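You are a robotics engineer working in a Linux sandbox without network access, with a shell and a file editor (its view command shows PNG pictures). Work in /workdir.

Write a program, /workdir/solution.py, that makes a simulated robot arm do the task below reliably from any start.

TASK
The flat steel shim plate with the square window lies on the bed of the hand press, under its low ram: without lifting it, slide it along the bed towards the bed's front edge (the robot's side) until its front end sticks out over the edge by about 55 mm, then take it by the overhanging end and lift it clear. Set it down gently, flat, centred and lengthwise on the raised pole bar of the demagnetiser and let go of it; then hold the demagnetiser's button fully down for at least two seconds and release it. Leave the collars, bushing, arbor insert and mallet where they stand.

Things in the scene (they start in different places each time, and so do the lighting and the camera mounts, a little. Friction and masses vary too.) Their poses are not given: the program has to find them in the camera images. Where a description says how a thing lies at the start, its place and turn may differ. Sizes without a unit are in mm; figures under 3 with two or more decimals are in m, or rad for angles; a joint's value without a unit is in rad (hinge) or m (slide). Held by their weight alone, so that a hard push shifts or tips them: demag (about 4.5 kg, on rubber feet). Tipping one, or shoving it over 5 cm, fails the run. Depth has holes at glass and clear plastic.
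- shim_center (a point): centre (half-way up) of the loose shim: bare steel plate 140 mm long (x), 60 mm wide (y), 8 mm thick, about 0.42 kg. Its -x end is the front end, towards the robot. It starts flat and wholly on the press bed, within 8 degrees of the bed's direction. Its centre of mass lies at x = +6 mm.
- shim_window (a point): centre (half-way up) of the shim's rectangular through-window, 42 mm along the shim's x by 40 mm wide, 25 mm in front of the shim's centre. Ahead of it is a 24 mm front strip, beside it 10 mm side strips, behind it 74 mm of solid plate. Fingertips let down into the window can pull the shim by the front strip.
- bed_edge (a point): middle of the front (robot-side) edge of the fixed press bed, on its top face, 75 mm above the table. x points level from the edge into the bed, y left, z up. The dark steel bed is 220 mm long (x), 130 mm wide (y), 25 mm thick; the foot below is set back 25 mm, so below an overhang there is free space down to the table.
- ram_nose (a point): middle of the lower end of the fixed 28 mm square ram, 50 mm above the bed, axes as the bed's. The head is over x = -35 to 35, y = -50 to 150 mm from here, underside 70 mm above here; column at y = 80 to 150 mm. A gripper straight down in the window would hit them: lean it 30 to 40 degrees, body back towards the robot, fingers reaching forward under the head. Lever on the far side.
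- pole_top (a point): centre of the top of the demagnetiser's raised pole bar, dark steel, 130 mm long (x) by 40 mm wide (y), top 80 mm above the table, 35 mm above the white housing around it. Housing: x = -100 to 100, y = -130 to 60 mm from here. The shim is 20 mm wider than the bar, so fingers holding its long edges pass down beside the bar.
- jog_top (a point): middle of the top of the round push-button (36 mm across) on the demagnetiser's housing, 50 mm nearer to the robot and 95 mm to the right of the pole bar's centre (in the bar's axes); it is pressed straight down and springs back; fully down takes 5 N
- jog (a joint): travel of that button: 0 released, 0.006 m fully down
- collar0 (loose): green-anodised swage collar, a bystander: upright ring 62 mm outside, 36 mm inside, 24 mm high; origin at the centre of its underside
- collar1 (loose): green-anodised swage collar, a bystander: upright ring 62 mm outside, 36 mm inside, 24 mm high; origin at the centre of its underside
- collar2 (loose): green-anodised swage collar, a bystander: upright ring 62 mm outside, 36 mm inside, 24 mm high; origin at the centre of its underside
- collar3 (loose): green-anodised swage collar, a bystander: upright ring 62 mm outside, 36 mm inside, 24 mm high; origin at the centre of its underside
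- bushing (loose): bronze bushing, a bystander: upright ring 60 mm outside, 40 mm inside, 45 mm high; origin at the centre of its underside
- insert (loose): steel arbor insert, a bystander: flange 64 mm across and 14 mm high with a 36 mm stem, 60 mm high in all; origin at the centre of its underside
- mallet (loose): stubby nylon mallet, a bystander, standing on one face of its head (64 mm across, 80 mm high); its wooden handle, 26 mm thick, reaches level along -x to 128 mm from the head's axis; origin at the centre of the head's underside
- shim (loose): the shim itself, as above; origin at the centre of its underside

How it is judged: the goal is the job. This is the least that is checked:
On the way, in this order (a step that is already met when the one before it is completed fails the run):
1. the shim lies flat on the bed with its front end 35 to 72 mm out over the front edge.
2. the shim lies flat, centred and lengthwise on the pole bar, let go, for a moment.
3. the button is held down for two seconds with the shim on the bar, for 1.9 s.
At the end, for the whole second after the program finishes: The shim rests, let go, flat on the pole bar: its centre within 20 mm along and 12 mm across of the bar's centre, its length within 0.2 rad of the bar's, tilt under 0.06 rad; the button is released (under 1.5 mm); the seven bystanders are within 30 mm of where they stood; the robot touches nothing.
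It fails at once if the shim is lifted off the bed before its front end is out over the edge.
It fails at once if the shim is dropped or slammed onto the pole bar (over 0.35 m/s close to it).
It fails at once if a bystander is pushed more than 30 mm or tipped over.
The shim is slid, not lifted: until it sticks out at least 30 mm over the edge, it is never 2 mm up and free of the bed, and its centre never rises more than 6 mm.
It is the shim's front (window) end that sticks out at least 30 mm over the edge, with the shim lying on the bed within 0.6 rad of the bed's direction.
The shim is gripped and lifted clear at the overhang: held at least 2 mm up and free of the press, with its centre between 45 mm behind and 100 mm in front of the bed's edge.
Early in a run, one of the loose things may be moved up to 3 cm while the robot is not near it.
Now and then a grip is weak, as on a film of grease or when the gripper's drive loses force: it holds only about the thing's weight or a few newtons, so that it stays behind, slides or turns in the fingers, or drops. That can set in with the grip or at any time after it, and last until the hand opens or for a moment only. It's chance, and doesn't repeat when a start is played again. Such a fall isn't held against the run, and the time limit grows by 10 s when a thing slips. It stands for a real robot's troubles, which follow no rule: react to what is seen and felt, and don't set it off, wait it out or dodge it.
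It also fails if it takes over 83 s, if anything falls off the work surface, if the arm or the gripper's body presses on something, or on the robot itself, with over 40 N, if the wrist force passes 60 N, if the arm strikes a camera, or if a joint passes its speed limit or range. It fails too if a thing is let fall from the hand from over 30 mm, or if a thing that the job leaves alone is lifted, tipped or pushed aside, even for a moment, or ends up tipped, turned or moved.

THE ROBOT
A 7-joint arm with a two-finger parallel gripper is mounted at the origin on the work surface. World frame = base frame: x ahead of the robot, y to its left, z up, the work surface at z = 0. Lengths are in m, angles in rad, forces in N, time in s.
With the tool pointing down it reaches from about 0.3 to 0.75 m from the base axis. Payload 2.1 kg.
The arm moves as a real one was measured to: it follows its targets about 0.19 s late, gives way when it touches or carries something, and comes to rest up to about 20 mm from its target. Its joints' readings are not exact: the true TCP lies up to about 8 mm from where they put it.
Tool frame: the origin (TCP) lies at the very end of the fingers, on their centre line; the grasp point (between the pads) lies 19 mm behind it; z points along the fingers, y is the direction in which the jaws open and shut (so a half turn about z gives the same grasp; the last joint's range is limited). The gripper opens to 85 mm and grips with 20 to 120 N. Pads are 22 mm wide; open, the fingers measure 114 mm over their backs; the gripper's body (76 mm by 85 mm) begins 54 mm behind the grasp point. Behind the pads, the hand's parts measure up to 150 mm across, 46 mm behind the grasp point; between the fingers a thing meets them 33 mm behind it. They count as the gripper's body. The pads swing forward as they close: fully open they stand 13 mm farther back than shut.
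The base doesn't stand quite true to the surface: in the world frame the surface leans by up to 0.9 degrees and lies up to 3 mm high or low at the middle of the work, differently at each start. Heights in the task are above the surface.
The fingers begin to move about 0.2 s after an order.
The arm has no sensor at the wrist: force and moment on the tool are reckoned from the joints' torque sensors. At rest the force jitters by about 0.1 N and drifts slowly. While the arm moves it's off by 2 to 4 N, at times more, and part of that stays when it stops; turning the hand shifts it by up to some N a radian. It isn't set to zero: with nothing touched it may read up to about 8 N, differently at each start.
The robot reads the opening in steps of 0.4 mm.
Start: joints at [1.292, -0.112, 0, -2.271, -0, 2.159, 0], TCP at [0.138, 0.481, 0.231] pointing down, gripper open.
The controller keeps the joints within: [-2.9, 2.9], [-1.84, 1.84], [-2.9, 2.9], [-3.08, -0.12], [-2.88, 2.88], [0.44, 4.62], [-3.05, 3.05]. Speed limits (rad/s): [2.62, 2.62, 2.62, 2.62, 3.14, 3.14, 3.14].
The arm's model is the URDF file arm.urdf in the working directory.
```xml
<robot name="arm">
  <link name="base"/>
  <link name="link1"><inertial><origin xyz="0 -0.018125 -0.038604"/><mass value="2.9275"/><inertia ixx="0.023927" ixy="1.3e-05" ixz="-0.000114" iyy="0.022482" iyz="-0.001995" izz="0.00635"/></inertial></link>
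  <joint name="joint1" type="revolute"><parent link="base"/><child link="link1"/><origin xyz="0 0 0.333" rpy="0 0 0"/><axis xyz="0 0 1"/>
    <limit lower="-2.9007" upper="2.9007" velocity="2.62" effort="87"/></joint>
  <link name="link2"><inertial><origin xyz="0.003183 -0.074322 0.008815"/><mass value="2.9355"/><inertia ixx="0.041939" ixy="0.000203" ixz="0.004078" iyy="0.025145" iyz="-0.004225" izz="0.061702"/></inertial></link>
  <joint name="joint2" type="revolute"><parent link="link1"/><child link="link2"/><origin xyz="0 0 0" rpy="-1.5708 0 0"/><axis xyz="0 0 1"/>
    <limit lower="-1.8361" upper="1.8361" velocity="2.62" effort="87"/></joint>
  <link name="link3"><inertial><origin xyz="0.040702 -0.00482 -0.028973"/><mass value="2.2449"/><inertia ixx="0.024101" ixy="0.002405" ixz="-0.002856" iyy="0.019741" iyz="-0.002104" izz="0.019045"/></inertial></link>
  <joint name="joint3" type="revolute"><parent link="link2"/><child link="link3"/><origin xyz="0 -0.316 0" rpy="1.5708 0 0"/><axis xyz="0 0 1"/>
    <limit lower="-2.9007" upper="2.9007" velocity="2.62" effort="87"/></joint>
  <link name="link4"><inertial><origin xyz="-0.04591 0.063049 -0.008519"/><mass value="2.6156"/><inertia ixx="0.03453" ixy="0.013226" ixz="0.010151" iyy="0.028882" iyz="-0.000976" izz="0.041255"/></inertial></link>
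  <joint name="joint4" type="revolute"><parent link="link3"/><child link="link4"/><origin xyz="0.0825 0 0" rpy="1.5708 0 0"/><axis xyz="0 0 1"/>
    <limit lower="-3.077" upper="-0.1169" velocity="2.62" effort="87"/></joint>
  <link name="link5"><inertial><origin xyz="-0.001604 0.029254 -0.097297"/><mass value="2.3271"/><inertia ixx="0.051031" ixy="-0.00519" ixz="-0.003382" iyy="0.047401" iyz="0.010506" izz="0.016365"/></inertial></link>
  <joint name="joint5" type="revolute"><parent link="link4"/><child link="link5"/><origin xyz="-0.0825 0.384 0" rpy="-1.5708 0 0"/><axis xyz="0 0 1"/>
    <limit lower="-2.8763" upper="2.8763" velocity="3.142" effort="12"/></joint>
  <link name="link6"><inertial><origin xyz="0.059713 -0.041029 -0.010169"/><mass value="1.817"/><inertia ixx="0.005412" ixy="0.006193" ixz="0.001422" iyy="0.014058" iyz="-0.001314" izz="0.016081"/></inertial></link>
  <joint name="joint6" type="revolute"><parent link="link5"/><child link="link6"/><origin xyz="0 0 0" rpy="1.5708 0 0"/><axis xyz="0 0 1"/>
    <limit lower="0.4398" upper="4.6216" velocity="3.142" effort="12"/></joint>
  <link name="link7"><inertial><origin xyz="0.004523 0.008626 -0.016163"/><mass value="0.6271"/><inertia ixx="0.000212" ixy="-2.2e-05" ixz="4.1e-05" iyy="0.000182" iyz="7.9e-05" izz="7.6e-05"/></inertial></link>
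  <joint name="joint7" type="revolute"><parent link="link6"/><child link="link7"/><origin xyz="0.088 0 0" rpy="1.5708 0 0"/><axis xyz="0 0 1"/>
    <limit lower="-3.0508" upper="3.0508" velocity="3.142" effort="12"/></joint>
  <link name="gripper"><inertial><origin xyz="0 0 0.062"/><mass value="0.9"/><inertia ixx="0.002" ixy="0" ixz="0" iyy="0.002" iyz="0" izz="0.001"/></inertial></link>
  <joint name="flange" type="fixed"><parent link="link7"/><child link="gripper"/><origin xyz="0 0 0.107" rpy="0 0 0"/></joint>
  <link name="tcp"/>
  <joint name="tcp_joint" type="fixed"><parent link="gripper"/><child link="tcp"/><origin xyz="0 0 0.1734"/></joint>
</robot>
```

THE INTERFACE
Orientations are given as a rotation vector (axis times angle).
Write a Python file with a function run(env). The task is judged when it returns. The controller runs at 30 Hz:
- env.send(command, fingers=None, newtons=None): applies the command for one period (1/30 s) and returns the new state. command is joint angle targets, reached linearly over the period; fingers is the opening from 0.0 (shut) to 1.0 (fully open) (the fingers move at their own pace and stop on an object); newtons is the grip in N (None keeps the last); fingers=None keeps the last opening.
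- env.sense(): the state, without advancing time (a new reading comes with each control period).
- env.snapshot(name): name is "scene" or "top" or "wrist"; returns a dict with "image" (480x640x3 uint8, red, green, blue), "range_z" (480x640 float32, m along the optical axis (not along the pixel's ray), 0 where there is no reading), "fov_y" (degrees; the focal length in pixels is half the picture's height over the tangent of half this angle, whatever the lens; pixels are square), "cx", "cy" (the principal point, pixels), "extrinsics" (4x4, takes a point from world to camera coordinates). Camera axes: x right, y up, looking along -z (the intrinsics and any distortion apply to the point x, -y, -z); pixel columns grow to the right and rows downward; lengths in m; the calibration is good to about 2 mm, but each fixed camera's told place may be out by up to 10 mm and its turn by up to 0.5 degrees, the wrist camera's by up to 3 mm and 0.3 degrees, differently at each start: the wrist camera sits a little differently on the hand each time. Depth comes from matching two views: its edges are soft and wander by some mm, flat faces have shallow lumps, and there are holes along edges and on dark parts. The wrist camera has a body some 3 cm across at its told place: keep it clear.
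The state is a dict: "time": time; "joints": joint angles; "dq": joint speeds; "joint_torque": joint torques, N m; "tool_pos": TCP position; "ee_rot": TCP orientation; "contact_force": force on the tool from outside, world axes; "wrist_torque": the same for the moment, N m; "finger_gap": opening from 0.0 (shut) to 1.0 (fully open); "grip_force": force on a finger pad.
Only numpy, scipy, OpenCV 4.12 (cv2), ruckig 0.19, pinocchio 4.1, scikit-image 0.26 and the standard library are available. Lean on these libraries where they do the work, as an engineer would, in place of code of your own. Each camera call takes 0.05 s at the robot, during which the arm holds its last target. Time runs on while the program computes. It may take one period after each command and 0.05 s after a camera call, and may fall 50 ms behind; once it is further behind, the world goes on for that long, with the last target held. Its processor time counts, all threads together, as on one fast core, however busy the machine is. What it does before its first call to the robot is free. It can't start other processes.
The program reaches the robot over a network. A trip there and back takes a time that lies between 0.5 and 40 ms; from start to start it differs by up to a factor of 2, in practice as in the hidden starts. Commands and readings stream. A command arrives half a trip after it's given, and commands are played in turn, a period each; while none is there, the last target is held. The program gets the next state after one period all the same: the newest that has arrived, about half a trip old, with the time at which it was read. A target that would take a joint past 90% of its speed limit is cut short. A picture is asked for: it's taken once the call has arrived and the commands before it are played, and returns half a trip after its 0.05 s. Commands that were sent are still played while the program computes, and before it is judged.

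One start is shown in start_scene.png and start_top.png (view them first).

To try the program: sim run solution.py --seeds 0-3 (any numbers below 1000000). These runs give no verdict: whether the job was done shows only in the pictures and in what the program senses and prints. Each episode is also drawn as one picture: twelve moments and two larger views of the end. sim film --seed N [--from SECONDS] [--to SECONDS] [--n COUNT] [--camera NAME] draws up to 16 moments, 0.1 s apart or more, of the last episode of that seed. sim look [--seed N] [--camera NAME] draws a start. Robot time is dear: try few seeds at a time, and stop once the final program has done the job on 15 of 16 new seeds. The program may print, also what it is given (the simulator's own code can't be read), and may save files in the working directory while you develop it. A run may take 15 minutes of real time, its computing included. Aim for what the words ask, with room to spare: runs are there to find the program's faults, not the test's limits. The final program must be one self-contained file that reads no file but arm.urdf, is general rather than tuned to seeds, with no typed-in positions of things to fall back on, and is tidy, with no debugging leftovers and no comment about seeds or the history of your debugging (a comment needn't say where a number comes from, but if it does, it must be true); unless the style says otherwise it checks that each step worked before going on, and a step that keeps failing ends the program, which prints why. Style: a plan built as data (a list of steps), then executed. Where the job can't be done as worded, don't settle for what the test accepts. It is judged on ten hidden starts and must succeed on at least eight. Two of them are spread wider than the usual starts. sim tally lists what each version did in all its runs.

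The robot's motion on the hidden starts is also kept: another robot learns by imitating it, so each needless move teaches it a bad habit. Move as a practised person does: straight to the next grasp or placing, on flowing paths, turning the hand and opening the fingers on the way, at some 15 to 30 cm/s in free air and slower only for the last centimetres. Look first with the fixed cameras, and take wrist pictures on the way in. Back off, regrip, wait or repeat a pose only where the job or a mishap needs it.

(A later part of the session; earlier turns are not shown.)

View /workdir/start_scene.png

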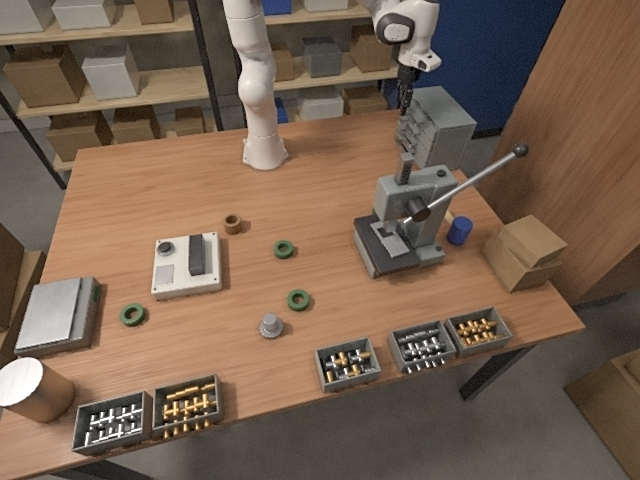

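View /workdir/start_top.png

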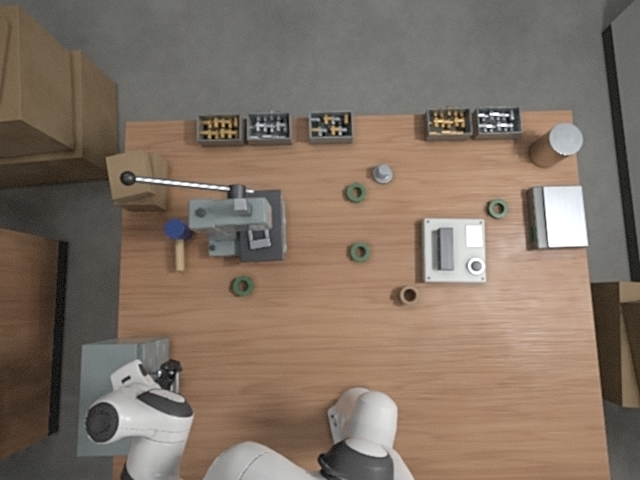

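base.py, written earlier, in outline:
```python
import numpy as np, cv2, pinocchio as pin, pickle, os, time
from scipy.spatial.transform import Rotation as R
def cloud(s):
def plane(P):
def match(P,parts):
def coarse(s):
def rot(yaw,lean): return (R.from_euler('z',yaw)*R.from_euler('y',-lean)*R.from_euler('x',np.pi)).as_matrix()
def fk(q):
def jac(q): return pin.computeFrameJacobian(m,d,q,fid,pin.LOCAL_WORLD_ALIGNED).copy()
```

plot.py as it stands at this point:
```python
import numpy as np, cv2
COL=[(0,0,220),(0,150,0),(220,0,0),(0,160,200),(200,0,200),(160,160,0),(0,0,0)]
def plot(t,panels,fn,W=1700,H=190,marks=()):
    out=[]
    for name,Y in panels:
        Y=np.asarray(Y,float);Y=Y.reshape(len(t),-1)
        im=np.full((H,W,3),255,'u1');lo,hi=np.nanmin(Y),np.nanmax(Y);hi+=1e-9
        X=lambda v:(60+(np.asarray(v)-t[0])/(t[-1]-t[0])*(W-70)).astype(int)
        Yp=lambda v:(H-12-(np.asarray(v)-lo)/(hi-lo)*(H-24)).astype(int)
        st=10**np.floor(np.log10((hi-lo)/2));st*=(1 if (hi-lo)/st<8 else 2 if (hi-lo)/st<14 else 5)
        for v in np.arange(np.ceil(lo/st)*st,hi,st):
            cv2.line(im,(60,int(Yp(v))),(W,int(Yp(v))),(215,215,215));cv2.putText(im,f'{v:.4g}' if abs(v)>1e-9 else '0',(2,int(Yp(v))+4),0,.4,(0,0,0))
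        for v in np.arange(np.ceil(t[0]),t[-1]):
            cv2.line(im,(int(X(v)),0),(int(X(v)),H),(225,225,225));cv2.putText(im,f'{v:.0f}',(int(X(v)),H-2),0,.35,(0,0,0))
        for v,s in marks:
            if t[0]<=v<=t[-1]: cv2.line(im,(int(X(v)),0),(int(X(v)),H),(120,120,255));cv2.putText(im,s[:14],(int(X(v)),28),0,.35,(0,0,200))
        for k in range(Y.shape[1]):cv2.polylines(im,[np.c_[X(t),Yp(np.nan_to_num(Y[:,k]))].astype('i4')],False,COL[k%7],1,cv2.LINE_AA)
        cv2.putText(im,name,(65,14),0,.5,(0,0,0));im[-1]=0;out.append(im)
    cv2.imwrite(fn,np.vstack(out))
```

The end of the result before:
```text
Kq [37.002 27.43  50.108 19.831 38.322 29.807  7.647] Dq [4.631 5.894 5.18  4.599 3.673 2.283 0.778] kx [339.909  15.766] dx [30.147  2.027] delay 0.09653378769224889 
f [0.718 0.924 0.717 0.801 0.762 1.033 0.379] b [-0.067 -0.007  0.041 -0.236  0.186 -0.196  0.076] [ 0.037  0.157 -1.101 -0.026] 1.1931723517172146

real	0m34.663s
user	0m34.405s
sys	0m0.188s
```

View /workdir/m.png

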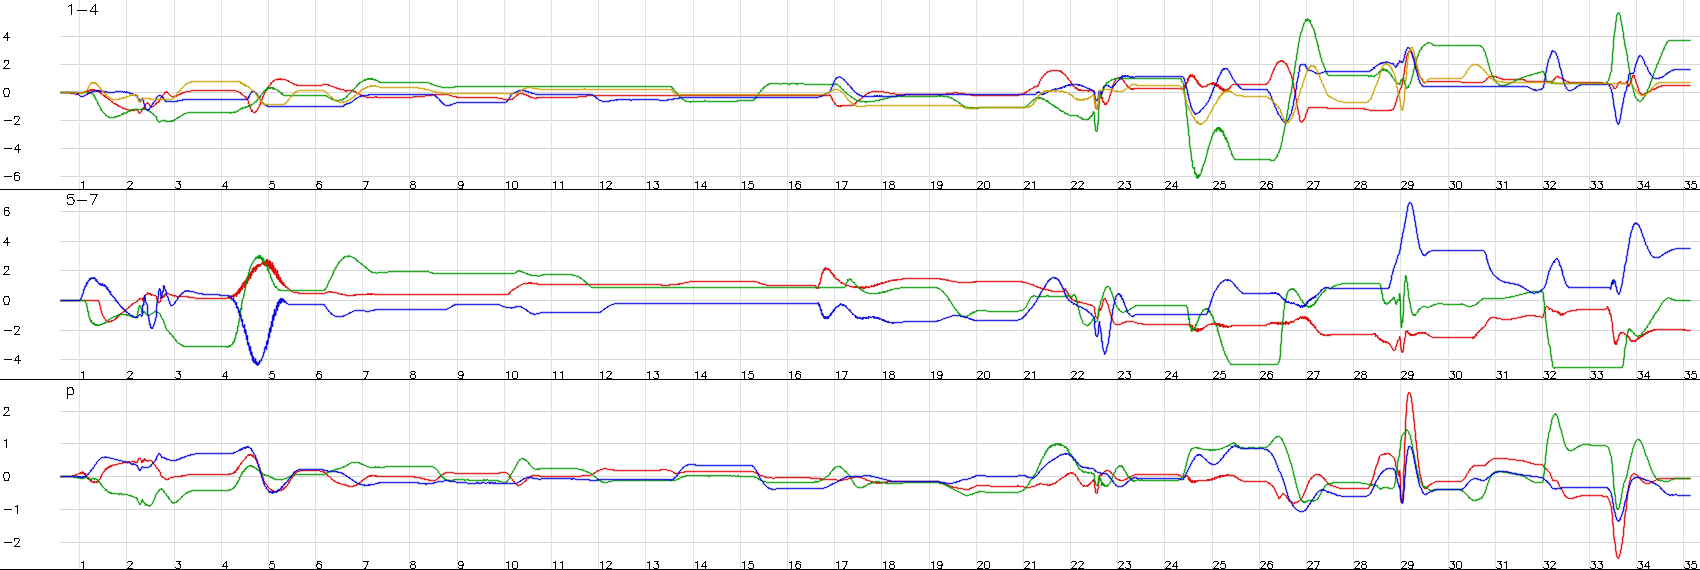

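```bash
cd /workdir; cat > t7.py <<'E'
from base import *
from plot import plot
import glob,viz
np.set_printoptions(precision=1,suppress=True,linewidth=150)
log,pics,a,b,c=pickle.load(open('data/e1_2191.pkl','rb'))
def tool(s,st):
    P,ok=viz.cloud(s);T=fk(st['joints']);return ((P[ok]-T[:3,3])@T[:3,:3])*1e3
def show(L):
    L=L[(abs(L[:,0])<30)&(abs(L[:,1])<70)&(L[:,2]>-60)&(L[:,2]<10)]
    A=np.full((350,700,3),255,'u1');B=np.full((350,300,3),255,'u1')
    for v in range(0,700,50):A[:,v]=200;A[v%350]=200;B[:,v%300]=200;B[v%350]=200
    A[((L[:,2]+60)*5).astype(int),((L[:,1]+70)*5).astype(int)]=cv2.applyColorMap(np.clip((L[:,0]+20)*6,0,255).astype('u1'),cv2.COLORMAP_TURBO)[:,0]
    B[((L[:,2]+60)*5).astype(int),((L[:,0]+30)*5).astype(int)]=0
    return np.hstack([A,B])
ims=[show(tool(pics[3][1],pics[3][2])),show(tool(pics[9][1],pics[9][2]))]
for f in sorted(glob.glob('data/g*.pkl')):
    D=pickle.load(open(f,'rb'));L=tool(D['wrist'],D['state'])
    if len(ims)<4:ims.append(show(L))
    o=[]
    for sg in(1,-1):
        s=L[(abs(L[:,0])<22)&(abs(sg*L[:,1]-46)<10)&(L[:,2]>-32)&(L[:,2]<-3)]
        x=np.median(s[(abs(sg*s[:,1]-46.5)<2)&(s[:,0]<0),0]);e=s[abs(s[:,0]-x)<1.5];z=np.percentile(e[:,2],99)
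        o+=[x,np.median(e[e[:,2]>z-4,1]),z]
    print(np.array(o))
cv2.imwrite('m.png',np.vstack([np.hstack(ims[:2]),np.hstack(ims[2:])]))
for i in (10,11):
    P=cloud(pics[i][1]);cs,sn=np.cos(b[3]),np.sin(b[3]);L=(P[:,:2]-b[1:3])@np.array([[cs,-sn],[sn,cs]])
    for nm,(x,y) in dict(bar=(-.03,0),btn=(-.05,-.095),hous=(-.05,-.05)).items():
        print(nm,1e3*np.median(P[np.hypot(L[:,0]-x,L[:,1]-y)<.008,2]))
t=np.array([s['time'] for _,s in log]);Mt=np.array([R.from_rotvec(s['ee_rot']).inv().apply(s['wrist_torque']) for _,s in log])
Ft=np.array([R.from_rotvec(s['ee_rot']).inv().apply(s['contact_force']) for _,s in log])
plot(t,[('Mtool',np.clip(Mt,-.8,.8)),('Ftool',Ft)],'m2.png',H=300)
E
python t7.py
```

View /workdir/m.png

View /workdir/m2.png

```text
[-10.7  45.  -18.7 -10.4 -45.2 -18.4]
[ -7.9  44.5 -17.   -7.8 -45.9 -15.7]
[ -8.3  44.1 -17.2  -8.2 -47.1 -17.4]
[ -9.   46.9 -17.7  -8.9 -43.7 -16.4]
[-12.2  44.6 -14.7 -11.7 -46.6 -15.1]
[-10.5  44.7 -15.  -10.2 -45.  -14.7]
bar 49.05979149318313
btn 50.32860264474448
hous 144.5127696207172
bar 48.442702298484214
btn 50.32932774774923
hous 49.54254724874138
```

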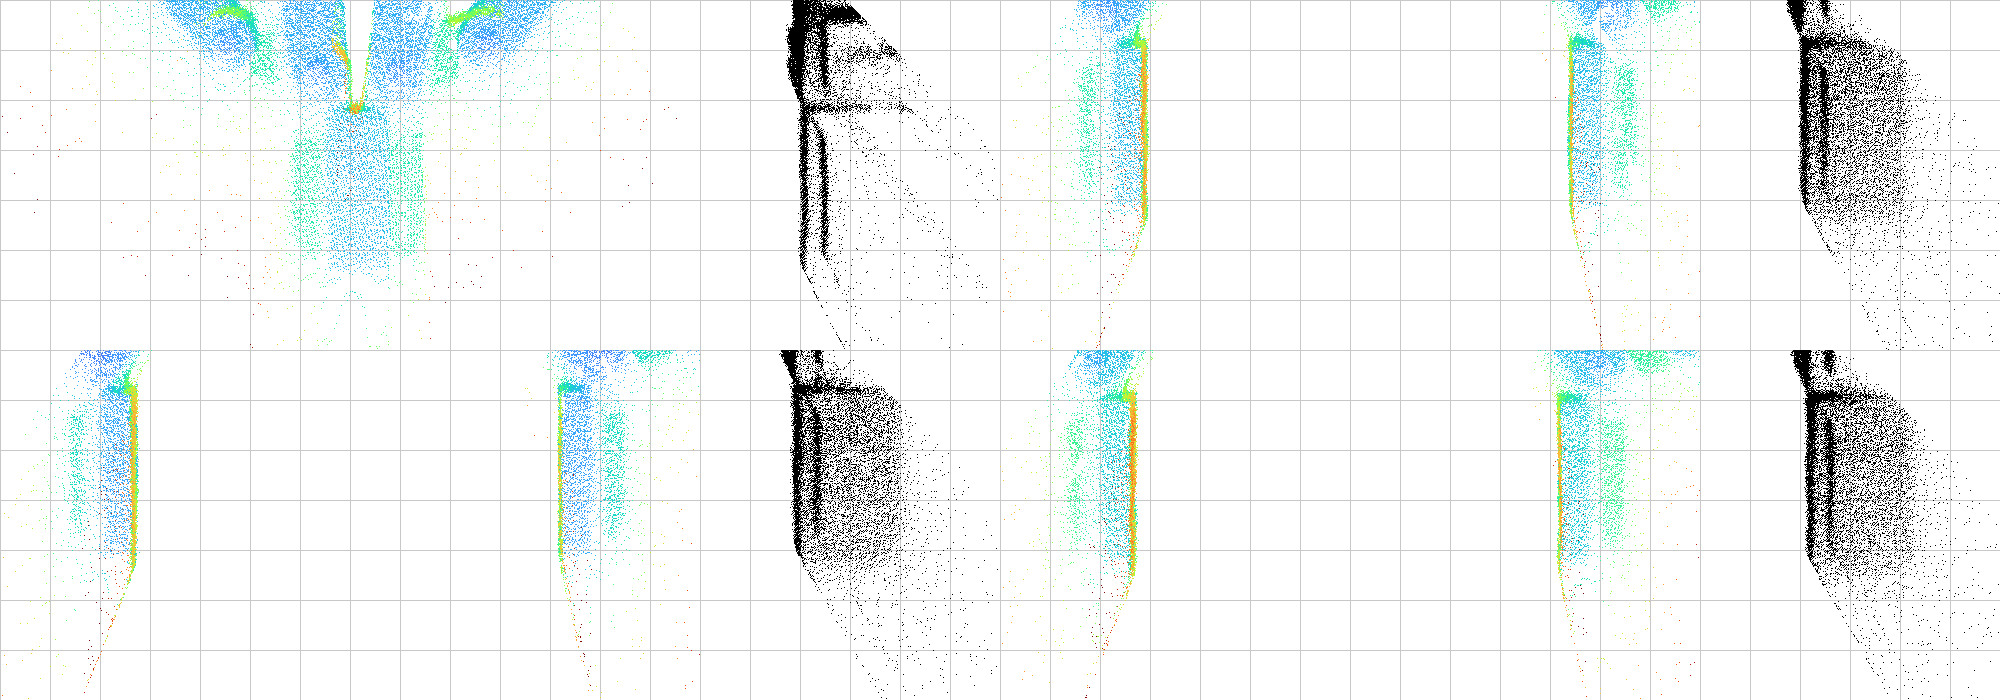

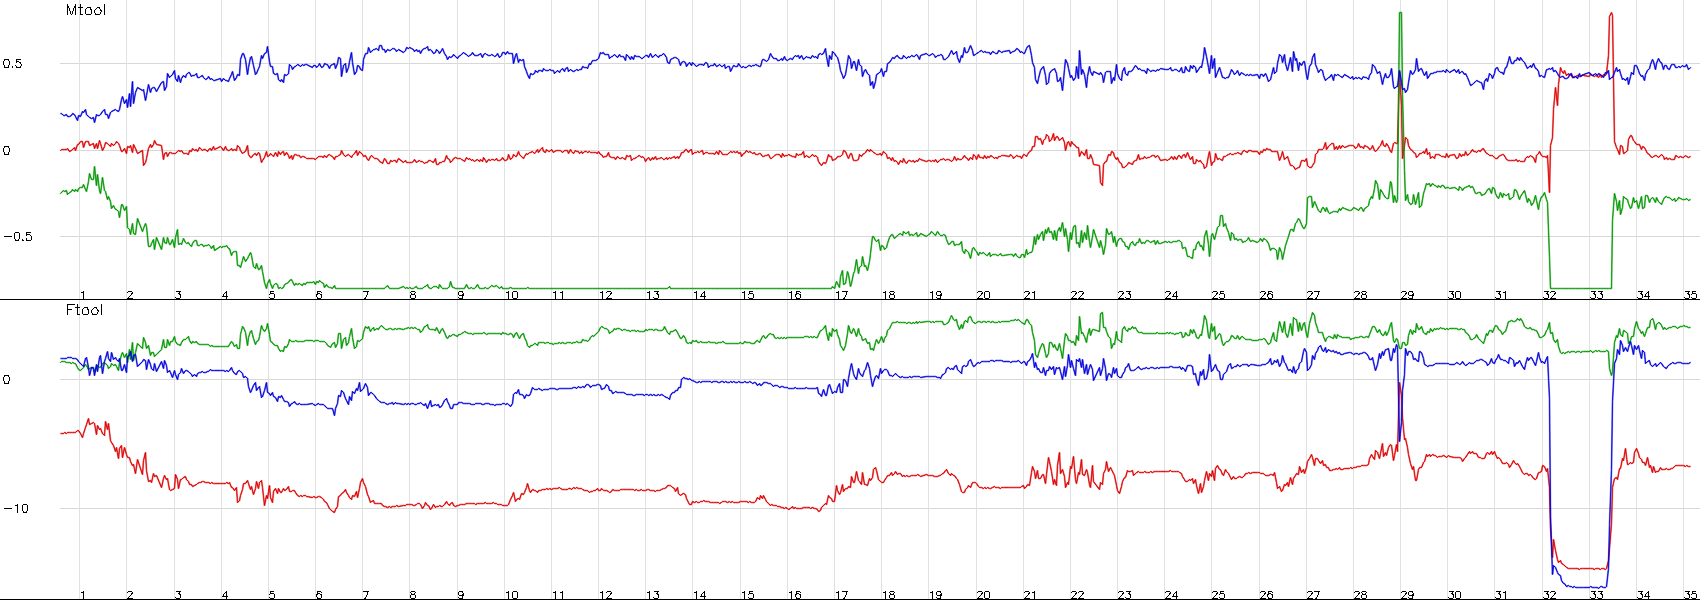

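```bash
cd /workdir; cat > t8.py <<'E'
from base import *
import glob,viz
np.set_printoptions(precision=2,suppress=True,linewidth=150)
log,pics,a,b,c=pickle.load(open('data/e1_2191.pkl','rb'))
def tool(s,st):
    P,ok=viz.cloud(s);T=fk(st['joints']);return ((P[ok]-T[:3,3])@T[:3,:3])*1e3
L=tool(*pics[13][1:]);s=L[(abs(L[:,0]+5)<12)&(abs(L[:,1])<60)&(abs(L[:,1])>22)&(abs(L[:,2])<8)]
print('contact plane',np.linalg.lstsq(np.c_[s[:,:2],np.ones(len(s))],s[:,2],rcond=None)[0])
for i in (3,4,5,6,11,12,13):
    L=tool(*pics[i][1:]);s=L[(abs(L[:,0]+10)<8)&(abs(L[:,1])<5)&(L[:,2]>-32)&(L[:,2]<-10)];x=np.median(s[:,0])
    e=L[(abs(L[:,0]-x)<1.5)&(abs(L[:,1])<12)&(L[:,2]>-15)&(L[:,2]<5)];z=np.percentile(e[:,2],98)
    print(i,x,np.median(e[e[:,2]>z-3,1]),z)
for i in (7,9,10):
    L=tool(*pics[i][1:]);o=[]
    for sg in(1,-1):
        s=L[(abs(L[:,0])<22)&(abs(sg*L[:,1]-46)<10)&(L[:,2]>-32)&(L[:,2]<-3)]
        x=np.median(s[(abs(sg*s[:,1]-46.5)<2)&(s[:,0]<0),0]);e=s[abs(s[:,0]-x)<1.5];z=np.percentile(e[:,2],99)
        o+=[x,np.median(e[e[:,2]>z-4,1]),z]
    print(np.array(o))
P=cloud(pics[11][1]);h,e=np.histogram(P[:,2]*1e3,np.arange(40,95,1));print([(int(x),int(y)) for x,y in zip(e,h)])
s=P[abs(P[:,2]-.084)<.003];print(s[:,:2].min(0),np.median(s[:,:2],0),b)
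cv2.imwrite('m.png',np.hstack([cv2.resize(pics[i][1]['image'][280:420,280:430,::-1],None,fx=5,fy=5) for i in (12,13)]))
E
python t8.py
```

View /workdir/m.png

```text
contact plane [  9.58  -0.06 -63.22]
3 -9.138265287102538 1.4972547915090924 -4.250187918375918
4 -9.138385285035227 1.1537642371351344 -4.711854875809037
5 -9.171688859381417 1.8054949121504817 -3.518838104704435
6 -9.14703547047791 0.6978481339915144 -3.9475495689373252
11 -9.111614967077827 1.4743391794699052 -4.490807394488662
12 -9.10719578215842 0.8672918523848315 -3.923446276648332
13 -9.117965839230187 1.3371070055547154 -3.969733698196117
[ -9.    46.75 -17.31  -8.73 -43.21 -16.45]
[ -9.    46.79 -18.38  -8.91 -43.46 -17.36]
[ -8.94  46.67 -17.85  -8.91 -43.32 -17.27]
[(40, 146), (41, 173), (42, 193), (43, 251), (44, 385), (45, 860), (46, 4275), (47, 12259), (48, 22617), (49, 31137), (50, 26284), (51, 10698), (52, 1560), (53, 488), (54, 336), (55, 261), (56, 243), (57, 273), (58, 239), (59, 310), (60, 391), (61, 1309), (62, 2339), (63, 1354), (64, 384), (65, 243), (66, 194), (67, 228), (68, 220), (69, 257), (70, 400), (71, 1485), (72, 3217), (73, 1395), (74, 169), (75, 96), (76, 118), (77, 113), (78, 124), (79, 134), (80, 167), (81, 423), (82, 4152), (83, 10548), (84, 4973), (85, 420), (86, 49), (87, 29), (88, 18), (89, 26), (90, 19), (91, 17), (92, 12), (93, 4)]
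[ 0.4  -0.27] [ 0.44 -0.18] [ 1.73  0.44 -0.15  0.  ]
```

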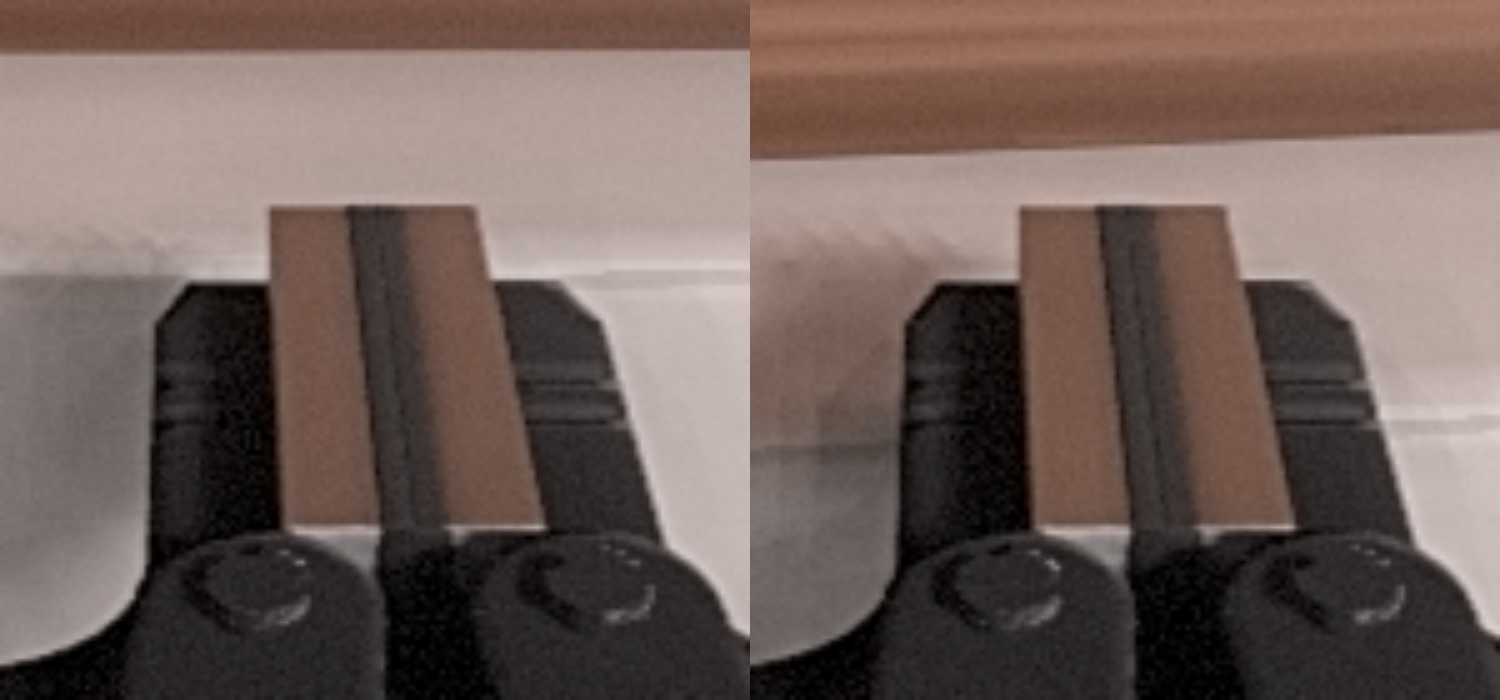

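```bash
cd /workdir; mkdir -p src; cat > src/a_head.py <<'E'
"""Slide the shim out of the press, lay it on the demagnetiser and hold the button.

The top camera finds the press and the demagnetiser roughly; wrist depth pictures taken on the
way in give the poses that are acted on. The job itself is the list PLAN near the end of the file.
Frames are 4x4 matrices. A part's frame lies in its top face, z up, x along its length.
"""
from collections import Counter, deque
from dataclasses import dataclass
from typing import Callable

import cv2
import numpy as np
import pinocchio as pin
import ruckig
from scipy.optimize import least_squares
from scipy.spatial.transform import Rotation

cv2.setNumThreads(1)

DT = 1 / 30


class StepFailed(Exception):
    """A step did not have the effect it should have had."""


def require(condition, reason):
    if not condition:
        raise StepFailed(reason)


# ---------------------------------------------------------------- frames

def frame(x=0.0, y=0.0, z=0.0, yaw=0.0, lean=0.0, roll=0.0):
    """A frame whose x axis is turned by yaw and then raised by lean."""
    result = np.eye(4)
    result[:3, :3] = pin.rpy.rpyToMatrix(roll, -lean, yaw)
    result[:3, 3] = x, y, z
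    return result


def coordinates(pose):
    """The arguments of frame() that give this pose."""
    roll, pitch, yaw = pin.rpy.matrixToRpy(pose[:3, :3].copy())
    return np.r_[pose[:3, 3], yaw, -pitch, roll]


def relative(base, pose):
    return np.linalg.inv(base) @ pose


def local(base, points):
    return (points - base[:3, 3]) @ base[:3, :3]


def tilt(base, pose):
    return np.arccos(np.clip(base[:3, 2] @ pose[:3, 2], -1, 1))


def sloped(x_slope, y_slope, height):
    """The frame of the plane z = x_slope * x + y_slope * y + height."""
    return frame(z=height, lean=np.arctan(x_slope), roll=np.arctan(y_slope))


# The hand's frame is the tool frame turned over, so that z is up when the fingers point down.
TOOL_TO_HAND = frame(roll=np.pi)

E
cat > src/b_see.py <<'E'

# ---------------------------------------------------------------- seeing

@dataclass(frozen=True)
class Face:
    """A flat top face: boxes are (x from, x to, y from, y to)."""
    box: tuple
    hole: tuple = None

    def distance(self, x, y):
        """Distance from the outline, negative on the face."""
        def outside(x0, x1, y0, y1):
            return np.maximum(np.maximum(x0 - x, x - x1), np.maximum(y0 - y, y - y1))
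        if self.hole is None:
            return outside(*self.box)
        return np.maximum(outside(*self.box), -outside(*self.hole))

    def template(self, yaw, cell, radius, rim):
        """An image that is +1 on the face and -1 on a rim around it."""
        ticks = np.arange(-round(radius / cell), round(radius / cell) + 1) * cell
        distance = self.distance(*unturn(ticks[:, None], ticks[None, :], yaw))
        return (np.clip(-2 * distance / cell, -1, 1) * (distance < rim)).astype(np.float32)

    @property
    def radius(self):
        return np.hypot(np.abs(self.box[:2]).max(), np.abs(self.box[2:]).max())


SHIM_LENGTH, SHIM_WIDTH, SHIM_THICKNESS = 0.140, 0.060, 0.008
SHIM = Face((-0.070, 0.070, -0.030, 0.030), hole=(-0.046, -0.004, -0.020, 0.020))
BED, BED_HEIGHT = Face((0.0, 0.220, -0.065, 0.065)), 0.075
HEAD, HEAD_HEIGHT = Face((0.075, 0.145, -0.050, 0.150)), 0.305
BAR, BAR_HEIGHT = Face((-0.065, 0.065, -0.020, 0.020)), 0.080
HOUSING, HOUSING_HEIGHT = Face((-0.100, 0.100, -0.130, 0.060)), 0.045
BUTTON = frame(-0.050, -0.095, -0.012)  # its top, from the pole bar's top
BUTTON_TRAVEL = 0.006

WORK_CENTRE, WORK_RADIUS = frame(0.55), 0.62
LEVEL = 0.004  # a point this near to a plane lies in it


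def unturn(x, y, yaw):
    return x * np.cos(yaw) + y * np.sin(yaw), y * np.cos(yaw) - x * np.sin(yaw)


def raster(xy, cell, radius):
    """Which cells of a square grid around the origin hold a point."""
    half = round(radius / cell)
    index = np.rint(xy / cell).astype(int) + half
    index = index[((index >= 0) & (index <= 2 * half)).all(axis=1)]
    image = np.zeros((2 * half + 1, 2 * half + 1), np.float32)
    image[index[:, 0], index[:, 1]] = 1
    return image


def best_match(score_at, yaws, cell):
    """The highest score, and its frame, among the centred score images score_at(yaw)."""
    best = (-np.inf, None)
    for yaw in yaws:
        scores = score_at(yaw)
        _, score, _, (column, row) = cv2.minMaxLoc(scores)
        if score > best[0]:
            half = len(scores) // 2
            best = score, frame((row - half) * cell, (column - half) * cell, yaw=yaw)
    return best


def fit_plane(points):
    """The frame of the nearly level plane on which most of the points lie."""
    points = points[::1 + len(points) // 2000]
    basis = np.c_[points[:, :2], np.ones(len(points))]
    error = points[:, 2] - np.median(points[:, 2])
    for _ in range(5):
        keep = np.abs(error) <= 3 * np.median(np.abs(error))
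        plane = np.linalg.lstsq(basis[keep], points[keep, 2], rcond=None)[0]
        error = points[:, 2] - basis @ plane
    return sloped(*plane)


class View:
    """A depth picture as points in the world."""

    def __init__(self, shot, stride, correction=np.eye(4)):
        depth = shot["range_z"]
        focal = len(depth) / 2 / np.tan(np.radians(shot["fov_y"]) / 2)
        right = (np.arange(0, depth.shape[1], stride) - shot["cx"]) / focal
        down = (np.arange(0, depth.shape[0], stride) - shot["cy"]) / focal
        self.depth = depth[::stride, ::stride]
        self.camera = np.linalg.inv(shot["extrinsics"]) @ correction
        self.grid = np.dstack([self.depth * right, -self.depth * down[:, None], -self.depth])
        self.grid = self.grid @ self.camera[:3, :3].T + self.camera[:3, 3]
        self.points = self.grid[self.depth > 0]

    def table(self):
        points = local(WORK_CENTRE, self.points)
        near = (np.abs(points) < (0.3, 0.5, 0.03)).all(axis=1)
        require(near.sum() > 500, "the table is not in view")
        return WORK_CENTRE @ fit_plane(points[near])

    def find_fixture(self, table, faces):
        """Search the table for a fixture given as (face, height) pairs; the first gives the frame."""
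        cell, rim = 0.006, 0.02
        points = local(table, self.points)
        levels = [raster(points[np.abs(points[:, 2] - height) < 0.012, :2], cell, WORK_RADIUS)
                  for _, height in faces]

        def score_at(yaw):
            total = 0
            for level, (face, _) in zip(levels, faces):
                template = face.template(yaw, cell, face.radius + rim, rim)
                template /= template[template > 0].sum() * len(faces)
                total = total + cv2.filter2D(level, -1, template, borderType=cv2.BORDER_CONSTANT)
            return total

        _, rough = best_match(score_at, np.radians(np.arange(-40, 41, 10)), cell)
        score, pose = best_match(score_at, coordinates(rough)[3] + np.radians(np.arange(-6, 7, 2)), cell)
        return table @ pose @ frame(z=faces[0][1]) if score > 0.4 else None

    def evidence(self, plane, radius):
        """Where a plane is seen to be solid and where the camera looks through it."""
        points, eye = local(plane, self.points), local(plane, self.camera[:3, 3])
        solid = points[np.abs(points[:, 2]) < LEVEL]
        below = points[points[:, 2] < -LEVEL]
        clear = eye + (below - eye) * ((eye[2] + LEVEL / 2) / (eye[2] - below[:, 2:]))
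        return [p[(np.abs(p[:, :2]) < radius).all(axis=1)] for p in (solid, clear)]

    def height_of(self, face, guess, reach=0.02):
        """The guess, raised or lowered to the commonest height within the face's outline."""
        points = local(guess, self.points)
        inside = face.distance(points[:, 0], points[:, 1]) < 0.01
        counts, edges = np.histogram(points[inside, 2], np.arange(-reach, reach, 0.001))
        return guess @ frame(z=edges[np.convolve(counts, np.ones(3), "same").argmax()] + 0.0005)

    def locate(self, face, guess, reach=0.0, yaws=(0.0,)):
        """The pose of a face that lies about in the guess's plane, within reach; None if unseen."""
        rim = 0.012
        radius = face.radius + rim
        solid, clear = self.evidence(guess, radius + reach)
        if len(solid) < 150:
            return None
        start = np.eye(4)
        if reach:
            cell = 0.003
            size = (round(radius / cell) + round(reach / cell)) * cell
            seen = raster(solid[:, :2], cell, size) - raster(clear[:, :2], cell, size)
            _, start = best_match(
                lambda yaw: cv2.matchTemplate(seen, face.template(yaw, cell, radius, rim), cv2.TM_CCORR),
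                yaws, cell)
        points = local(start, np.vstack([solid, clear]))
        side = np.r_[-np.ones(len(solid)), np.ones(len(clear))]

        def distance(pose, chosen=slice(None)):
            return face.distance(*unturn(points[chosen, 0] - pose[0], points[chosen, 1] - pose[1], pose[2]))

        edge = np.flatnonzero(np.abs(distance(np.zeros(3))) < 0.008)
        edge = edge[::1 + len(edge) // 2500]
        if len(edge) < 100:
            return None
        shift = least_squares(lambda pose: np.logaddexp(0, -side[edge] * distance(pose, edge) / 0.0005),
                              np.zeros(3), x_scale=(0.001, 0.001, 0.02), loss="soft_l1", max_nfev=15).x
        final = distance(shift)
        inner, outer = final < -0.002, (final > 0.002) & (final < rim)
        on_face = inner & (side < 0)
        covered = np.count_nonzero(raster(points[on_face, :2], 0.004, radius)) * 0.004 ** 2
        if covered < 0.001 or on_face.sum() < 0.9 * inner.sum() or (side[outer] > 0).sum() < 0.8 * outer.sum():
            return None
        found = frame(*shift[:2], yaw=shift[2])
        return guess @ start @ found @ fit_plane(local(found, points[on_face]))

    def fingertip_error(self, hand):
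        """How far the open fingertips appear from where they are, in the hand's frame."""
        true_tip = np.array([-0.0105, 0.0, 0.016])  # the pads' near edge, where its depth fades out
        points = local(hand, self.points)
        tips = []
        for side in (1, -1):
            pad = points[(np.abs(points - (-0.010, side * 0.046, 0.018)) < (0.010, 0.010, 0.014)).all(axis=1)]
            middle = pad[np.abs(pad[:, 1] - side * 0.0465) < 0.002]
            require(len(middle) > 30, "the wrist camera does not see the fingertips")
            x = np.median(middle[:, 0])
            flank = pad[np.abs(pad[:, 0] - x) < 0.0015]
            z = np.percentile(flank[:, 2], 1)
            tips.append((x, np.median(flank[flank[:, 2] < z + 0.008, 1]), z))
        return np.mean(tips, axis=0) - true_tip

E
cat > src/c_move.py <<'E'

# ---------------------------------------------------------------- moving

class Stroke:
    """A straight, jerk-limited change of the hand's coordinates. Overlapping strokes add up."""
    TURNING_RADIUS = 0.25  # turning by a radian counts as this many metres

    def __init__(self, change, speed, acceleration, duration=None):
        length = max(np.linalg.norm(change[:3]), self.TURNING_RADIUS * np.linalg.norm(change[3:]), 1e-4)
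        request = ruckig.InputParameter(1)
        request.target_position = [length]
        request.max_velocity = [speed]
        request.max_acceleration = [acceleration]
        request.max_jerk = [6 * acceleration]
        request.minimum_duration = duration
        self.profile = ruckig.Trajectory(1)
        ruckig.Ruckig(1).calculate(request, self.profile)
        self.change, self.length, self.left = change, length, self.profile.duration

    def advance(self, seconds):
        """Move on in time and return the part of the change that is still to come."""
        self.left = max(self.left - seconds, 0.0)
        done = self.profile.at_time(self.profile.duration - self.left)[0][0]
        return self.change * (1 - done / self.length)


class Arm:
    """Follows strokes, making up for the lag, friction and sag of the compliant arm."""
    # Impedance and friction, fitted to a recorded motion.
    JOINT_STIFFNESS = np.diag([37.0, 27.0, 50.0, 20.0, 38.0, 30.0, 7.6])
    JOINT_DAMPING = np.diag([4.6, 5.9, 5.2, 4.6, 3.7, 2.3, 0.8])
    FLANGE_STIFFNESS = np.diag([340.0] * 3 + [15.8] * 3)
    FLANGE_DAMPING = np.diag([30.0] * 3 + [2.0] * 3)
    FRICTION = np.array([0.72, 0.92, 0.72, 0.80, 0.76, 1.03, 0.38])
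    LAG = 4  # periods from a command to the reading that shows it
    GAIN, INTEGRAL_GAIN, FRICTION_SHARE, CREEP, STICKY_GAIN = 0.5, 2.0, 0.85, 0.02, 4.0
    MAX_JOINT_SPEED = 1.6
    GRIP = 100.0

    def __init__(self, env):
        self.env = env
        self.model = pin.buildModelFromUrdf("arm.urdf")
        self.data = self.model.createData()
        self.tcp, self.flange = self.model.getFrameId("tcp"), self.model.getFrameId("gripper")
        self.low, self.high = self.model.lowerPositionLimit + 0.04, self.model.upperPositionLimit - 0.04
        self.state = env.sense()
        self.joints, self.joint_speed = np.array(self.state["joints"]), np.zeros(7)
        self.history = deque([self.joints] * self.LAG, maxlen=self.LAG)
        self.goal = coordinates(self.hand)
        self.aim, self.velocity, self.pace, self.strokes = self.goal.copy(), np.zeros(6), 1.0, []
        self.error, self.integral, self.friction = np.zeros((3, 7))
        self.forces = deque([self.state["contact_force"]] * 12, maxlen=12)
        self.opening, self.grip, self.load = 1.0, self.GRIP, 0.0
        self.pressing, self.blind = False, 0

    def hand_at(self, joints):
        pin.framesForwardKinematics(self.model, self.data, np.asarray(joints))
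        return self.data.oMf[self.tcp].homogeneous @ TOOL_TO_HAND

    def jacobian(self, joints, frame_id):
        return pin.computeFrameJacobian(self.model, self.data, joints, frame_id, pin.LOCAL_WORLD_ALIGNED)

    @property
    def hand(self):
        return self.hand_at(self.state["joints"])

    @property
    def gap(self):
        return self.state["finger_gap"] * 0.085

    @property
    def time_left(self):
        return max((stroke.left for stroke in self.strokes), default=0.0)

    def steady_force(self):
        return np.median(self.forces, axis=0)

    def solve(self, pose, freedom):
        """The joints nearest to the last ones for a pose, eased towards an upright elbow."""
        joints = self.joints
        margin = 0.3
        posture = 4 * (np.maximum(self.low + margin - joints, 0) - np.maximum(joints - self.high + margin, 0))
        posture[2] -= joints[2]
        posture *= freedom
        for _ in range(3):
            now, jacobian = self.hand_at(joints), self.jacobian(joints, self.tcp)
            miss = np.r_[pose[:3, 3] - now[:3, 3], pin.log3(pose[:3, :3] @ now[:3, :3].T)]
            step = np.linalg.solve(jacobian @ jacobian.T + 1e-5 * np.eye(6), miss - jacobian @ posture)
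            joints = np.clip(joints + posture + jacobian.T @ step, self.low, self.high)
            posture = np.zeros(7)
        return joints

    def tick(self):
        """Play one control period."""
        aim = self.goal - sum(stroke.advance(DT * self.pace) for stroke in self.strokes)
        self.strokes = [stroke for stroke in self.strokes if stroke.left > 0]
        self.velocity, self.aim = (aim - self.aim) / DT, aim
        joints = self.solve(frame(*aim), 5 * np.linalg.norm(self.velocity[:3]) * DT)
        speed = (joints - self.joints) / DT
        acceleration = np.clip((speed - self.joint_speed) / DT, -4, 4)
        headroom = self.MAX_JOINT_SPEED / max(np.abs(speed).max(), 1e-6)
        self.pace = min(1.0, self.pace * np.clip(headroom, 0.8, 1.05))

        # Feedback rests against an obstacle, and while the pause for a picture works its way through.
        self.blind = max(self.blind - 1, 0)
        if not self.pressing and not self.blind:
            self.error = self.history[0] - self.state["joints"]
            self.integral += self.INTEGRAL_GAIN * DT * np.clip(self.error, -0.006, 0.006)
            self.integral = np.clip(self.integral, -0.03, 0.03)
        if not self.pressing:
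            urge = np.clip((speed + self.STICKY_GAIN * self.error) / self.CREEP, -1, 1)
            self.friction += 0.6 * (self.FRICTION_SHARE * self.FRICTION * urge - self.friction)

        flange = self.jacobian(joints, self.flange)
        stiffness = self.JOINT_STIFFNESS + flange.T @ self.FLANGE_STIFFNESS @ flange
        damping = self.JOINT_DAMPING + flange.T @ self.FLANGE_DAMPING @ flange
        torque = (pin.crba(self.model, self.data, joints) @ acceleration + damping @ speed + self.friction
                  + self.jacobian(joints, self.tcp)[2] * self.load)
        command = joints + np.linalg.solve(stiffness, torque) + self.GAIN * self.error + self.integral
        self.state = self.env.send(np.clip(command, self.low - 0.03, self.high + 0.03), self.opening, self.grip)
        self.joints, self.joint_speed = joints, speed
        self.history.append(joints)
        self.forces.append(self.state["contact_force"])

    def head_for(self, pose, speed=0.25, acceleration=0.6, duration=None):
        """Start a stroke to a pose, on top of the strokes still under way."""
        goal = coordinates(pose)
        self.strokes.append(Stroke(goal - self.goal, speed, acceleration, duration))
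        self.goal = goal

    def brake(self, seconds=DT):
        """Give up the strokes under way and slow down to rest."""
        self.strokes, velocity = [], self.velocity
        self.goal = self.aim.copy()
        for share in np.linspace(1, 0, round(seconds / DT) + 1)[1:]:
            self.goal = self.goal + velocity * share * DT
            self.tick()

    def run(self, lead=0.0, until=lambda: False):
        """Play the strokes up to lead seconds before their end; True if until() cut them short."""
        while self.time_left > lead:
            self.tick()
            if until():
                return True
        return False

    def wait(self, seconds, until=lambda: False):
        for _ in range(round(seconds / DT)):
            if until():
                return True
            self.tick()
        return until()

    def picture(self, camera):
        self.blind = self.LAG + 2
        return self.env.snapshot(camera)

E
cat src/a_head.py src/b_see.py src/c_move.py > lib.py
cat > t9.py <<'E'
import os;os.environ['OPENBLAS_NUM_THREADS']='1'
from lib import *
import pickle,glob,time,base
np.set_printoptions(precision=4,suppress=True,linewidth=150)
for f in sorted(glob.glob('data/g*.pkl')):
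    D=pickle.load(open(f,'rb'));t=time.time()
    v=View(D['top'],1);tb=v.table();a=v.find_fixture(tb,[(BED,BED_HEIGHT),(HEAD,HEAD_HEIGHT)]);b=v.find_fixture(tb,[(BAR,BAR_HEIGHT),(HOUSING,HOUSING_HEIGHT)])
    e=View(D['wrist'],1).fingertip_error(base.fk(D['state']['joints'])@TOOL_TO_HAND)
    print(coordinates(a),coordinates(b),e,time.time()-t)
log,pics,a,b,c=pickle.load(open('data/e1_2191.pkl','rb'))
v=View(pics[0][1],1);tb=v.table();a=v.find_fixture(tb,[(BED,BED_HEIGHT),(HEAD,HEAD_HEIGHT)]);b=v.find_fixture(tb,[(BAR,BAR_HEIGHT),(HOUSING,HOUSING_HEIGHT)])
C=lambda x:None if x is None else coordinates(x)
print(C(a),C(b))
for i in range(1,8):
    t=time.time();v=View(pics[i][1],2);t1=time.time()
    bed=v.locate(BED,v.height_of(BED,a),.036);t2=time.time()
    sh=None if bed is None else v.locate(SHIM,bed@frame(.11,0,.008),.051,np.radians([-10,-5,0,5,10]))
    print(i,C(bed),None if sh is None else C(relative(bed,sh)),np.diff([t,t1,t2,time.time()]))
for i in range(8,13):
    v=View(pics[i][1],2);print(i,C(v.locate(BAR,v.height_of(BAR,b),.036)))
E
python t9.py
```

```text
[ 0.477   0.09    0.0745  0.      0.0139 -0.0006] [ 0.5069 -0.162   0.0801  0.0349  0.0139 -0.0011] [-0.0001  0.0002  0.0025] 0.27654504776000977
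[ 0.5555  0.1971  0.0837 -0.1396  0.0053  0.0121] [ 0.6155 -0.2229  0.0844 -0.1396  0.0053  0.0121] [0.0026 0.0006 0.0004] 0.23296546936035156
[ 0.4481  0.1912  0.0816 -0.1396 -0.0025  0.01  ] [ 0.4901 -0.2768  0.0818 -0.2094 -0.0032  0.0098] [0.0022 0.0013 0.0013] 0.2101750373840332
[ 0.4311  0.3294  0.076   0.1047 -0.0126  0.009 ] [ 0.4371 -0.1506  0.0772  0.     -0.0135  0.0076] [ 0.0016 -0.0017  0.0011] 0.21135330200195312
[ 0.5261  0.1789  0.0719 -0.0698 -0.0018  0.0138] [ 0.4781 -0.0911  0.0732 -0.1047 -0.0023  0.0137] [-0.0014  0.0011 -0.0011] 0.21472525596618652
[ 0.5088  0.2821  0.0716 -0.1396 -0.0108 -0.003 ] [ 0.6589 -0.1979  0.0757 -0.0349 -0.0111 -0.0019] [ 0.0002  0.0003 -0.0012] 0.2140061855316162
[ 0.4311  0.3294  0.076   0.1047 -0.0126  0.009 ] [ 0.4371 -0.1506  0.0772  0.     -0.0135  0.0076]
1 [ 0.4514  0.311   0.0807  0.1279  0.0025 -0.0028] [ 0.1077 -0.0015  0.0079 -0.0222  0.0004  0.0045] [0.0034 0.0209 0.0187]
2 [ 0.4508  0.3104  0.0801  0.1263  0.0022 -0.0026] [ 0.1078 -0.0012  0.008  -0.0215  0.0015  0.0039] [0.003  0.0235 0.018 ]
3 [ 0.4505  0.31    0.0797  0.1305  0.0019 -0.0032] [ 0.1068 -0.0015  0.0082 -0.0283  0.0043  0.0036] [0.0031 0.0224 0.018 ]
4 [ 0.4459  0.3112  0.0786  0.1356 -0.0042  0.0025] [ 0.1078 -0.0018  0.0079 -0.029  -0.0013  0.0014] [0.0033 0.0225 0.0184]
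5 [ 0.4456  0.3104  0.0783  0.1391 -0.0056  0.0012] [ 0.1079 -0.0017  0.0078 -0.0275 -0.0021  0.0008] [0.003  0.0226 0.0183]
6 [ 0.4478  0.3102  0.0791  0.1409  0.0007 -0.0013] None [0.003  0.0219 0.0051]
7 [ 0.4487  0.3104  0.0791  0.134  -0.0005 -0.0033] [ 0.1081 -0.0019  0.0083 -0.0319  0.0073  0.0013] [0.0031 0.0245 0.0195]
8 [ 0.4694 -0.1832  0.0856 -0.0115 -0.0044 -0.0108]
9 [ 0.4689 -0.1837  0.0845  0.0049 -0.0065 -0.0101]
10 [ 0.4692 -0.183   0.084   0.0082 -0.0062 -0.0124]
11 [ 0.4696 -0.1851  0.0833  0.0105 -0.0096 -0.0185]
12 None
```

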